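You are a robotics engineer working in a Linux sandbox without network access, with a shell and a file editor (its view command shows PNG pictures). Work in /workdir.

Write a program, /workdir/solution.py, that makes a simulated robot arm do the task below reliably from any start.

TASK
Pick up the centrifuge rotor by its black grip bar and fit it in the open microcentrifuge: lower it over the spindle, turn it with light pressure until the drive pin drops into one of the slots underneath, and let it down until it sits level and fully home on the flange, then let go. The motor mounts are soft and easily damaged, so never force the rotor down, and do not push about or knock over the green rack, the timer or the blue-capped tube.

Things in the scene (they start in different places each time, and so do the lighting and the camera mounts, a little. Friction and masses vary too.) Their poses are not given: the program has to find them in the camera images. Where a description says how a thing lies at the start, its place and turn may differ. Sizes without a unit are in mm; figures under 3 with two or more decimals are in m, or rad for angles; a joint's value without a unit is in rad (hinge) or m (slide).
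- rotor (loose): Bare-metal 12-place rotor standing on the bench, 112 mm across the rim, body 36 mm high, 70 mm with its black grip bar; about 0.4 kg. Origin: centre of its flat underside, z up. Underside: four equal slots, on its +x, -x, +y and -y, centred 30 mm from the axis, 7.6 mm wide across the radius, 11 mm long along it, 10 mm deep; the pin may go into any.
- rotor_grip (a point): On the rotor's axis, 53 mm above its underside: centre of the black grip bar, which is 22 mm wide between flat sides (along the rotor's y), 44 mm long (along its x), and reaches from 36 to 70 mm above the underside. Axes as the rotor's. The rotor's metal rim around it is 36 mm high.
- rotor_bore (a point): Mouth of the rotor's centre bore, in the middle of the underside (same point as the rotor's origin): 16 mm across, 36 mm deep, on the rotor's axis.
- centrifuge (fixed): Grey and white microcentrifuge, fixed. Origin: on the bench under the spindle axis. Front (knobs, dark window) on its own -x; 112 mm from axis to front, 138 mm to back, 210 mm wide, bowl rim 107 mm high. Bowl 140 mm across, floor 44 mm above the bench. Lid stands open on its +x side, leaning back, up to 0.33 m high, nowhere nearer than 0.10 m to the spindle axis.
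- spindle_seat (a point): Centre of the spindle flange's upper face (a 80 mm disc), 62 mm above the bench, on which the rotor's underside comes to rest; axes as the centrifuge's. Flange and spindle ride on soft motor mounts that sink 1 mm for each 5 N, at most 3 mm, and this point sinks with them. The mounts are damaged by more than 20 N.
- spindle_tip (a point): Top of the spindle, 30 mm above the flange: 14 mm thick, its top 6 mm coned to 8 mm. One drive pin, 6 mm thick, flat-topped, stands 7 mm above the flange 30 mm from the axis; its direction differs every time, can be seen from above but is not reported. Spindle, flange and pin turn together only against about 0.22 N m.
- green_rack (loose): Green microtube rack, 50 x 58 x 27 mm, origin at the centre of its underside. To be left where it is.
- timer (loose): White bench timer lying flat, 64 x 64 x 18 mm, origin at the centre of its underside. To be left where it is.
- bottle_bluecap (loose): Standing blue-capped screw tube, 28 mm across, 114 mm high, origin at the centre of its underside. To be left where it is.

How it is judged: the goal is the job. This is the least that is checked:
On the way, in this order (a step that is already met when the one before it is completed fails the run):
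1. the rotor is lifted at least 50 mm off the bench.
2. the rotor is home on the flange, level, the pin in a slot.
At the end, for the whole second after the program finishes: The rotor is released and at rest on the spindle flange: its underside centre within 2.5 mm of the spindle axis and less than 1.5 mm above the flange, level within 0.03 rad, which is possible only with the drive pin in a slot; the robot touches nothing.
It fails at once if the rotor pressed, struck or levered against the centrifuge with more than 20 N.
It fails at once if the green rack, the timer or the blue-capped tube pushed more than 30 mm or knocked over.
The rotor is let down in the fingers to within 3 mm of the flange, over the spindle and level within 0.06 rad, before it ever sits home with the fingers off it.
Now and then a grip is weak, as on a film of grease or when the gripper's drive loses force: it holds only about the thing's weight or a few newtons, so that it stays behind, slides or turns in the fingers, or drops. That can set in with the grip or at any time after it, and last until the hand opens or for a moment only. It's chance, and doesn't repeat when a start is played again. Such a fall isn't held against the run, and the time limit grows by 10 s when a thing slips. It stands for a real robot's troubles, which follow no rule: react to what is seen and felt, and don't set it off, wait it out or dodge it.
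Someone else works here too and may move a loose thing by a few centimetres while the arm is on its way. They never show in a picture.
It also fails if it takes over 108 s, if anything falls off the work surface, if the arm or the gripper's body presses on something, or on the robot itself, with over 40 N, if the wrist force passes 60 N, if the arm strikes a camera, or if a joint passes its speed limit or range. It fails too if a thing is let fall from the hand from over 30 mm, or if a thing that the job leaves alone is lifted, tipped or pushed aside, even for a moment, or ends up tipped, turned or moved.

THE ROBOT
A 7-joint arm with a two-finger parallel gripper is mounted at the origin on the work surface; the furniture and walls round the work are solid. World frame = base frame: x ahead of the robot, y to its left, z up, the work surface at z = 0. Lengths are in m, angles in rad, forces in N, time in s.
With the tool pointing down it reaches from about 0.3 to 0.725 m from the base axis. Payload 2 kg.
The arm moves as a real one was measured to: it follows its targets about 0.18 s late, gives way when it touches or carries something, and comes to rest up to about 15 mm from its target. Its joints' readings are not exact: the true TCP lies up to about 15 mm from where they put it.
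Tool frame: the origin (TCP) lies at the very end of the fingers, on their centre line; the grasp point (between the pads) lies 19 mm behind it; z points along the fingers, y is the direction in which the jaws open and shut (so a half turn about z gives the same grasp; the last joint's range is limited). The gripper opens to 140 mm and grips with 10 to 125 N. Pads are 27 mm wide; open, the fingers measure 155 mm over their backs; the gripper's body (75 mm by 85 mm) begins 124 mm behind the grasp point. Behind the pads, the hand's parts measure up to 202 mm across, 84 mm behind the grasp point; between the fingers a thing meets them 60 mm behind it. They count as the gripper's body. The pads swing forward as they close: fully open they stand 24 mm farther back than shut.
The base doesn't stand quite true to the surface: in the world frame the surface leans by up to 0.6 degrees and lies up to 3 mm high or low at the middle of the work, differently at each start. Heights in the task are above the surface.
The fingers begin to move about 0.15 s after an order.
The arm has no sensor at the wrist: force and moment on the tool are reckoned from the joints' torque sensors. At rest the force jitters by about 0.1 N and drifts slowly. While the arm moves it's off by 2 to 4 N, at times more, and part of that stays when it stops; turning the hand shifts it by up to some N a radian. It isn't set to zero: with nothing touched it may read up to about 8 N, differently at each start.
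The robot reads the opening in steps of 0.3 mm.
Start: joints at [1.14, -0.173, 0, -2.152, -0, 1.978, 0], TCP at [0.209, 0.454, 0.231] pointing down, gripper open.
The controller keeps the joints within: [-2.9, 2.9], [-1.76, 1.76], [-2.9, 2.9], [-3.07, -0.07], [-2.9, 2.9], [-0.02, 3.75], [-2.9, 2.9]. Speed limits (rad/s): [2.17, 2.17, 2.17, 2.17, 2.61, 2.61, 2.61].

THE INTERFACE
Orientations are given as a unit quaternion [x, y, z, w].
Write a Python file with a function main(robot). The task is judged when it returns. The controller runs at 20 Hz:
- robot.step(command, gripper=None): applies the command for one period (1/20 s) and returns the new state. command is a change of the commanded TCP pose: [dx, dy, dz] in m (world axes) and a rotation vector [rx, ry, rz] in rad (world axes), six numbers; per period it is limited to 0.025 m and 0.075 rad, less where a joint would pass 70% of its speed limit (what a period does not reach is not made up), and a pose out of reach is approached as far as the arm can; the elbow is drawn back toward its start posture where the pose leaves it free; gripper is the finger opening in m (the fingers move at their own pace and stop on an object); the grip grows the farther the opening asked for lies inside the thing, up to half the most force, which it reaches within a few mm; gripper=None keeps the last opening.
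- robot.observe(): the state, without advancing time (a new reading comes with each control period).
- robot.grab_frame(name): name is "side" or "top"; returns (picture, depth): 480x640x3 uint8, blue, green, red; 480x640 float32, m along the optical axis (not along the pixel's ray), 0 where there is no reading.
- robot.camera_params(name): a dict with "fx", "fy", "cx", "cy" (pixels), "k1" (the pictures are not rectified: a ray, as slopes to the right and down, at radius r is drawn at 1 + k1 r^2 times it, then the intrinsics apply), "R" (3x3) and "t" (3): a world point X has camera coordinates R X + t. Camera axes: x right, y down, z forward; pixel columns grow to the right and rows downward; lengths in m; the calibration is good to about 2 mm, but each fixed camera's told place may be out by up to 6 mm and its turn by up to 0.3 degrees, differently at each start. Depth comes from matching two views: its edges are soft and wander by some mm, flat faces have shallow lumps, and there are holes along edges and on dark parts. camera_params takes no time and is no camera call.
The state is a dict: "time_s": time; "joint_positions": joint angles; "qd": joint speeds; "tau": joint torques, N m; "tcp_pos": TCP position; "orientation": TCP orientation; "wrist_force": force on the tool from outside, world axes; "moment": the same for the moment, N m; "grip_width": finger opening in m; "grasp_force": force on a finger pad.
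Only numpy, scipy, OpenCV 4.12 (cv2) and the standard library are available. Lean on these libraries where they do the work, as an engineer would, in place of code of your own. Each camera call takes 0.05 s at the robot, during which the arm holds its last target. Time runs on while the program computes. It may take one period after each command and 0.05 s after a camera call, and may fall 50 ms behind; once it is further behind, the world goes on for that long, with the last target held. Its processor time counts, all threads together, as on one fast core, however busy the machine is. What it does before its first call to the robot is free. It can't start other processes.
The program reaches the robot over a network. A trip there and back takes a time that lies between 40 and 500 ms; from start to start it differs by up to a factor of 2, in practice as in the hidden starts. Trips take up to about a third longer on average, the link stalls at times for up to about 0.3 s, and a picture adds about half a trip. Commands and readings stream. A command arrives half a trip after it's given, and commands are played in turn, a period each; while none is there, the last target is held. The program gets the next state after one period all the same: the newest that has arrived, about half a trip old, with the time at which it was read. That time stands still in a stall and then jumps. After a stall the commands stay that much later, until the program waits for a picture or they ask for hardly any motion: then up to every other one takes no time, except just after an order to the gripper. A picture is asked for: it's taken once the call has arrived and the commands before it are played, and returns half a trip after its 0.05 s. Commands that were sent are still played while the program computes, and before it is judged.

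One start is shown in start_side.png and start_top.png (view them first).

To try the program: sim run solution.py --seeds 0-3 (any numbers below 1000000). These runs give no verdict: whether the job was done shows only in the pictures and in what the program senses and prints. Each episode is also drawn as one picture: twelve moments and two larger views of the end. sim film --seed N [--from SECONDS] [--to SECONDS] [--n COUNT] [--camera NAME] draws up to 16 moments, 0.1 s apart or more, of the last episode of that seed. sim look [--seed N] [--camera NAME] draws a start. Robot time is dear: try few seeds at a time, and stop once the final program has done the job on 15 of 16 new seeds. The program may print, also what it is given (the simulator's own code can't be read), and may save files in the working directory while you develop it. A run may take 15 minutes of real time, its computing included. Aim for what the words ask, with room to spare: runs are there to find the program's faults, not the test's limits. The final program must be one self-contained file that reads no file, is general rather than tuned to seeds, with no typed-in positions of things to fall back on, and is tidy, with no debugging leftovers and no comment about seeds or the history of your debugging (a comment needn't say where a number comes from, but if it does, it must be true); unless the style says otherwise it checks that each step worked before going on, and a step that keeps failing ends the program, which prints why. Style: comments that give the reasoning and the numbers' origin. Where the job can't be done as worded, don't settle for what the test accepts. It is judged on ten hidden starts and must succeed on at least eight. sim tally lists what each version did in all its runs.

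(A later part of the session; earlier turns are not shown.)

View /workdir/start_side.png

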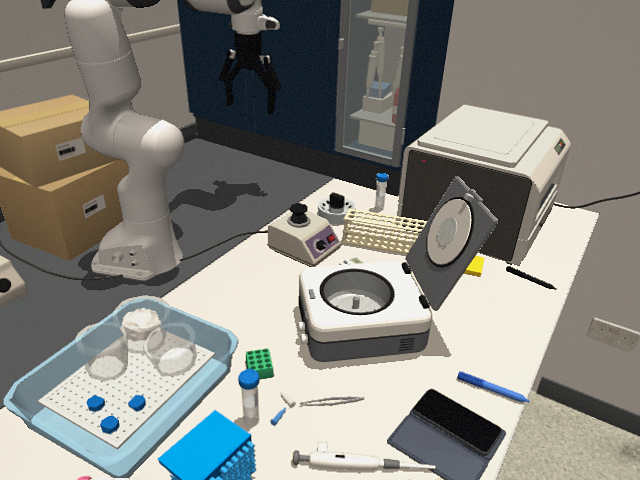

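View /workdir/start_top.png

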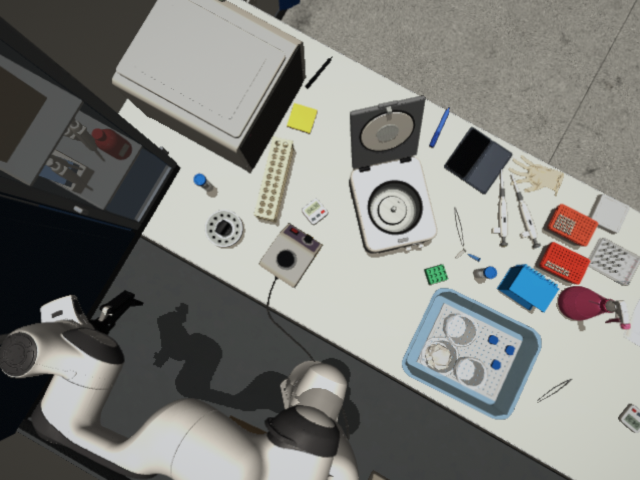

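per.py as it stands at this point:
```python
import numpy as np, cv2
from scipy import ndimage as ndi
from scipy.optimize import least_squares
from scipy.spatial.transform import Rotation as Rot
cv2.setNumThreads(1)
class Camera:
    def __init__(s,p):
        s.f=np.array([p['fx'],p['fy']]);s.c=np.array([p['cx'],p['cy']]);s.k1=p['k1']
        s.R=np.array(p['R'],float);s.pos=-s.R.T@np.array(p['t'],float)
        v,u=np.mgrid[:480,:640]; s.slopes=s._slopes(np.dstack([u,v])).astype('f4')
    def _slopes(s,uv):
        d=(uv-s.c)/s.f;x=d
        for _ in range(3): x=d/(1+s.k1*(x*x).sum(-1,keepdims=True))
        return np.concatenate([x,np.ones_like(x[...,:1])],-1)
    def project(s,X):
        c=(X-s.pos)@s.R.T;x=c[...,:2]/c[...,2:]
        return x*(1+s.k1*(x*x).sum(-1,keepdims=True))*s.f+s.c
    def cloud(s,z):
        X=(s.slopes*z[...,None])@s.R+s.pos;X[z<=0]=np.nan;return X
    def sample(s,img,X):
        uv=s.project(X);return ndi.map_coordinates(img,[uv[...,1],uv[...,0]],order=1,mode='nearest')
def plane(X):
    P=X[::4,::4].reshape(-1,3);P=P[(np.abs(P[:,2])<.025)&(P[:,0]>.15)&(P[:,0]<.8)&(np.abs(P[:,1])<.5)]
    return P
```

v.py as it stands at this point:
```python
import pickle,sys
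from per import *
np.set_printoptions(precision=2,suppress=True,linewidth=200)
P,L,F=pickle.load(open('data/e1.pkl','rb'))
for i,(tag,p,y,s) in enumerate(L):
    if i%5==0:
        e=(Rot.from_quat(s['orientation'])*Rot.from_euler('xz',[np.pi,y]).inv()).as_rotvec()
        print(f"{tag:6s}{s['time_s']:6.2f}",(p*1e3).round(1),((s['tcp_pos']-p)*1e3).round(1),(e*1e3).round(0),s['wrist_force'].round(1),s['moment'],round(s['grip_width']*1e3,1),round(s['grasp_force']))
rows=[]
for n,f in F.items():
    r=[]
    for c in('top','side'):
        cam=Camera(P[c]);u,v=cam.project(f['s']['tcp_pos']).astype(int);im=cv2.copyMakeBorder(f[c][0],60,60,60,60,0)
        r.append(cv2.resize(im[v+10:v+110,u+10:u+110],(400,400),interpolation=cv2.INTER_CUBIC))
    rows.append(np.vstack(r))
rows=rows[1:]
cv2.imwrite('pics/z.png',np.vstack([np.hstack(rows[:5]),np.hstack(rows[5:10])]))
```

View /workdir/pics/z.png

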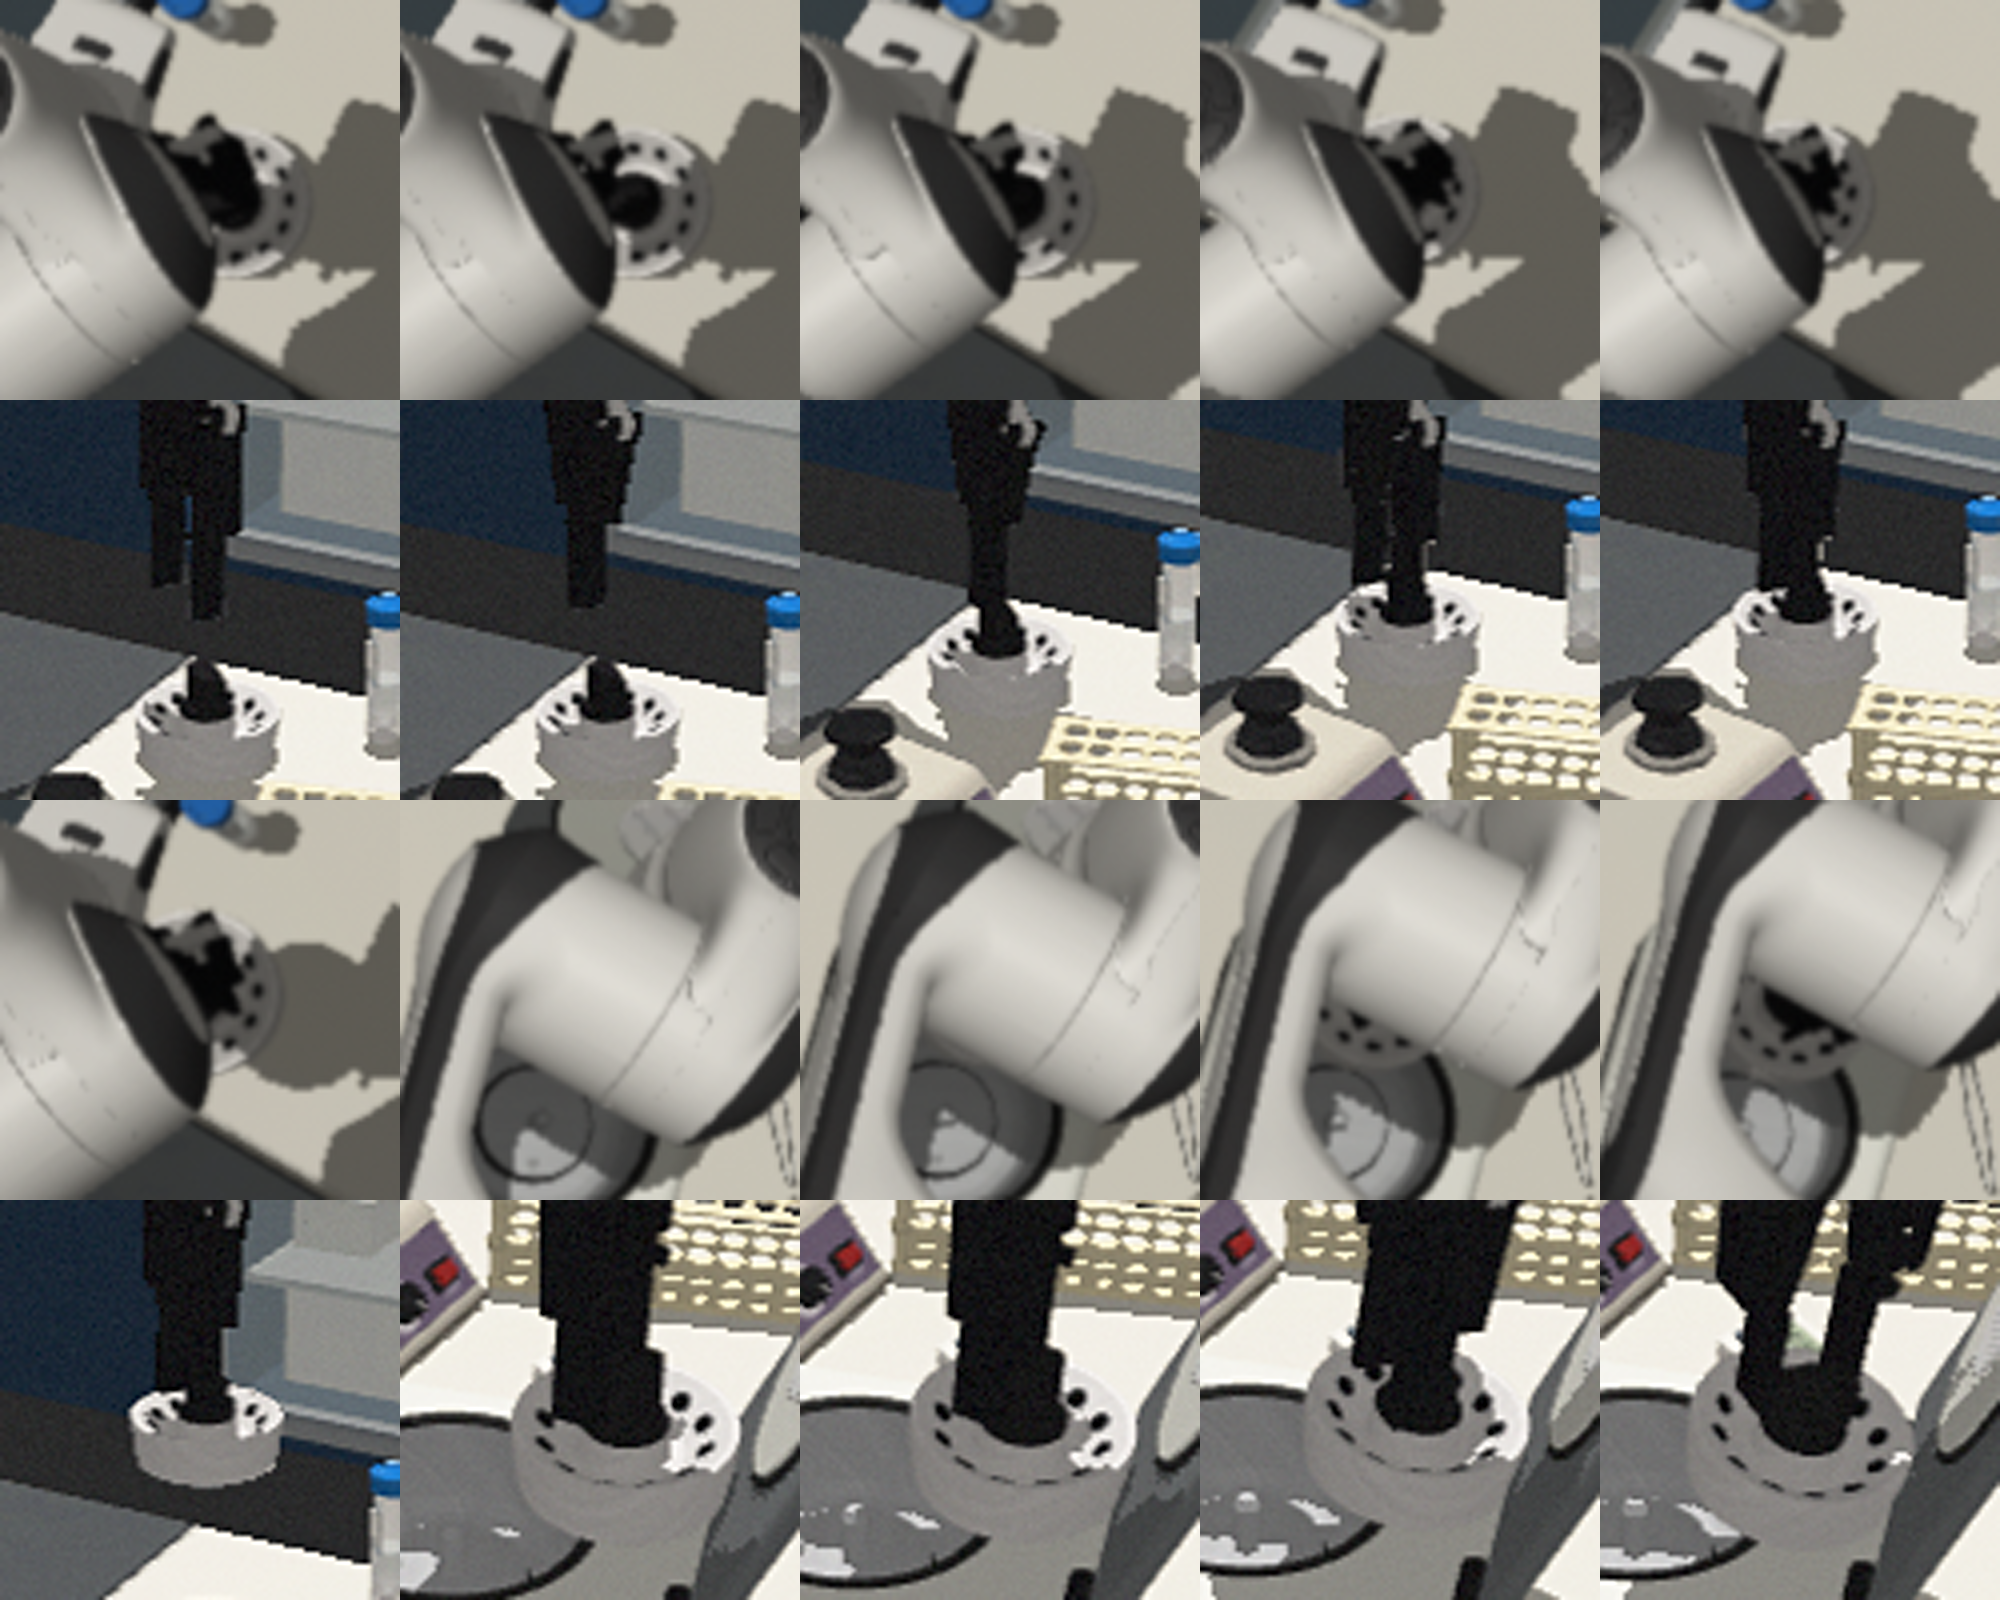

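```bash
cd /workdir; cat > v.py <<'E'
import pickle
from per import *
np.set_printoptions(precision=2,suppress=True,linewidth=200)
D=[pickle.load(open(f'data/c{k}.pkl','rb')) for k in range(6)]
def bench(c,g,z):
    X=c.cloud(z);X[g<150]=np.nan;P=plane(X)
    A=np.c_[P[:,:2],np.ones(len(P))];k=np.ones(len(P),bool)
    for t in(.01,.007,.006,.006,.006):
        w=np.linalg.lstsq(A[k],P[k,2],rcond=None)[0];k=np.abs(A@w-P[:,2])<t
    return w
def ring(c,g,p):
    a=np.linspace(0,2*np.pi,120,endpoint=False);e=np.c_[np.cos(a),np.sin(a),a*0]
    for it,w in enumerate((.016,.008,.006)):
        r=np.arange(.076-w,.076+w,.00025)
        pr=c.sample(g,p+e[:,None]*r[:,None]);gr=ndi.gaussian_filter1d(pr,5,axis=1,order=1,mode='nearest')
        Q=p+e*r[gr.argmax(1),None]
        f=least_squares(lambda v:np.hypot(*(Q[:,:2]-v[:2]).T)-v[2],[*p[:2],.076],loss='cauchy',f_scale=.0007)
        p=np.r_[f.x[:2],p[2]]
    return p,f.x[2],np.median(abs(f.fun))
def blobs(g):
    cl=cv2.morphologyEx(g,cv2.MORPH_CLOSE,cv2.getStructuringElement(cv2.MORPH_ELLIPSE,(7,7)))
    dk=1-(g+5)/(cl+5);n,lab,st,_=cv2.connectedComponentsWithStats((dk>.4).astype('u1'),connectivity=4)
    idx=np.arange(1,n);idx=idx[(st[1:,4]<30)&(st[1:,4]>1)]
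    return np.array(ndi.center_of_mass(dk-.3,lab,idx))[:,::-1]
ct=[(413,201),(405,232),(410,237),(406,200),(383,221),(374,174)]
ro=[(.464,.346,8.4),(.502,.334,6.3),(.474,.352,2.8),(.548,.258,6.3),(.452,.354,4.2),(.424,.228,8.2)]
for d,uv,r0 in zip(D,ct,ro):
  print()
  C={};G={}
  for n in('top','side'):
    c=Camera(d[n+'p']);g=np.mean([f[0] for f in d[n]],0).mean(2).astype('f4')
    Z=np.array([f[1] for f in d[n]]);z=np.where(Z.min(0)>0,Z.mean(0),0)
    w=bench(c,g,z);nrm=np.r_[-w[:2],1];nrm/=np.linalg.norm(nrm)
    Q=Rot.from_rotvec(np.cross(nrm,[0,0,1])).as_matrix();o=np.array([.45,0,w@[.45,0,1]])
    c.pos=Q@(c.pos-o)+[.45,0,0];c.R=c.R@Q.T
    if n=='top':r=c._slopes(np.array(uv,float))@c.R;p=c.pos+r*(0.107-c.pos[2])/r[2]
    p1,rad,res=ring(c,g,p);X=c.cloud(z);rr=np.hypot(X[...,0]-p1[0],X[...,1]-p1[1]);k=(rr>.082)&(rr<.097)&(abs(X[...,2]-.105)<.015)
    print(n,p1*1e3,'rad',round(rad*1e3,2),round(res*1e3,2),'deck',round(np.median(X[k][:,2])*1e3,1),end=' ')
    if n=='top':p=p1
    else:c.pos+=p-p1
    C[n]=c;G[n]=g
    k=(abs(X[...,2])<.012)&(g>150)&(X[...,0]>.3)&(X[...,0]<.7)
    sm=lambda a:(ndi.gaussian_filter(np.where(k,a,0),4)/np.maximum(ndi.gaussian_filter(k*1.,4),1e-3))[ndi.binary_erosion(k,iterations=5)]
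    print('lump static',sm(X[...,2]).std().round(4),'temporal',(sm(Z[0]-Z[1]).std()/1.41).round(4))
  a=np.radians(r0[2]+30*np.arange(12))
  for n in C:
    B=blobs(G[n])
    H=lambda v:np.c_[v[0]+v[2]*np.cos(a+v[3]),v[1]+v[2]*np.sin(a+v[3]),a*0+.028]
    def f(v):
        e=C[n].project(H(v))[:,None]-B;return e[np.arange(12),(e**2).sum(2).argmin(1)].ravel()
    s=least_squares(f,[r0[0],r0[1],.041,0],loss='cauchy',f_scale=.5,x_scale=[.001,.001,.001,.02]);print(n,s.x*1e3,np.hypot(*s.fun.reshape(-1,2).T))
  X=C['top'].cloud(d['top'][0][1]);
  if r0[0] in(.464,.452):
    P=X[X[...,2]>.15];dd=P[:,:2]-[.5,.3]
    hm=np.zeros((200,200));i=((np.array([.9,.7])-P[:,:2])/.004).astype(int);k=((i>=0)&(i<200)).all(1);np.maximum.at(hm,(i[k,0],i[k,1]),P[k,2])
    im=cv2.resize(cv2.applyColorMap((hm/.6*255).clip(0,255).astype('u1'),cv2.COLORMAP_TURBO),(800,800),interpolation=0)
    for q in ro:cv2.circle(im,(int((.7-q[1])*1000),int((.9-q[0])*1000)),56,(255,255,255))
    cv2.imwrite('pics/h.png',im);print(hm[30,70])
E
python3 v.py
```

View /workdir/pics/h.png

View /workdir/pics/film_7_0.png

```text

top [ 538.16 -292.21  107.  ] rad 78.16 0.16 deck 105.1 lump static 0.001 temporal 0.0008
side [ 541.56 -288.01  107.  ] rad 78.78 0.28 deck 104.0 lump static 0.0013 temporal 0.0013
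top [463.74 347.71  40.45  -5.18] [0.11 0.11 0.08 0.02 0.02 0.09 0.07 0.12 0.12 0.1  0.16 0.19]
side [ 482.3   367.8     0.   -721.67] [0. 0. 0. 0. 0. 0. 0. 0. 0. 0. 0. 0.]
0.23469533663573516

top [ 445.23 -264.32  107.  ] rad 77.81 0.21 deck 104.3 lump static 0.0012 temporal 0.0007
side [ 444.36 -265.35  107.  ] rad 78.45 0.43 deck 104.7 lump static 0.0011 temporal 0.0011
top [501.79 331.77  40.31   1.7 ] [0.13 0.04 0.05 0.08 0.06 0.14 0.13 0.12 0.14 0.11 0.04 0.06]
side [500.36 337.36  40.25  21.1 ] [0.33 0.03 4.05 5.32 0.16 0.31 3.31 4.12 1.91 3.58 2.92 2.99]

top [ 454.04 -259.52  107.  ] rad 78.03 0.22 deck 105.1 lump static 0.0013 temporal 0.0009
side [ 449.81 -258.91  107.  ] rad 78.83 0.34 deck 104.3 lump static 0.0011 temporal 0.0009
top [473.51 350.14  40.42   5.38] [0.1  0.03 0.02 0.05 0.17 0.1  0.07 0.04 0.11 0.2  0.16 0.18]
side [470.7  355.9   40.49  -8.09] [0.16 0.19 0.17 4.83 0.48 0.09 0.09 3.56 7.56 6.52 6.67 3.43]

top [ 526.61 -271.29  107.  ] rad 78.11 0.14 deck 105.1 lump static 0.0011 temporal 0.0008
side [ 533.48 -287.02  107.  ] rad 78.41 0.19 deck 104.9 lump static 0.0013 temporal 0.0012
top [547.46 259.05  40.43  -1.03] [0.05 0.16 0.07 0.05 0.06 0.06 0.08 0.03 0.13 0.05 0.07 0.04]
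side [548.58 260.95  40.38  -1.55] [0.31 0.38 3.32 5.48 1.75 0.16 0.88 4.91 1.39 4.08 4.7  0.03]

top [ 501.85 -206.38  107.  ] rad 77.87 0.15 deck 104.1 lump static 0.0011 temporal 0.0008
side [ 505.98 -215.73  107.  ] rad 78.66 0.35 deck 104.3 lump static 0.0013 temporal 0.0011
top [452.63 354.53  40.35   4.84] [0.08 0.09 1.25 0.1  0.09 0.05 0.13 0.05 0.11 0.04 0.03 0.08]
side [451.11 353.52  39.12  90.97] [0.3  0.08 5.7  5.85 0.28 1.35 4.09 6.77 6.01 9.23 6.84 3.05]
0.2549430562525481

top [ 636.16 -186.66  107.  ] rad 78.47 0.22 deck 105.5 lump static 0.0013 temporal 0.0009
side [ 633.45 -185.46  107.  ] rad 78.96 0.45 deck 105.5 lump static 0.0011 temporal 0.0011
top [424.89 230.87  40.77  -1.84] [0.15 0.08 0.08 0.05 0.05 0.07 0.13 0.05 0.1  0.08 0.06 0.13]
side [422.9  228.58  40.48  14.56] [ 0.25  0.15  1.32  5.28  0.24  0.31  2.2   5.88  9.15 11.52  4.88  0.38]
```

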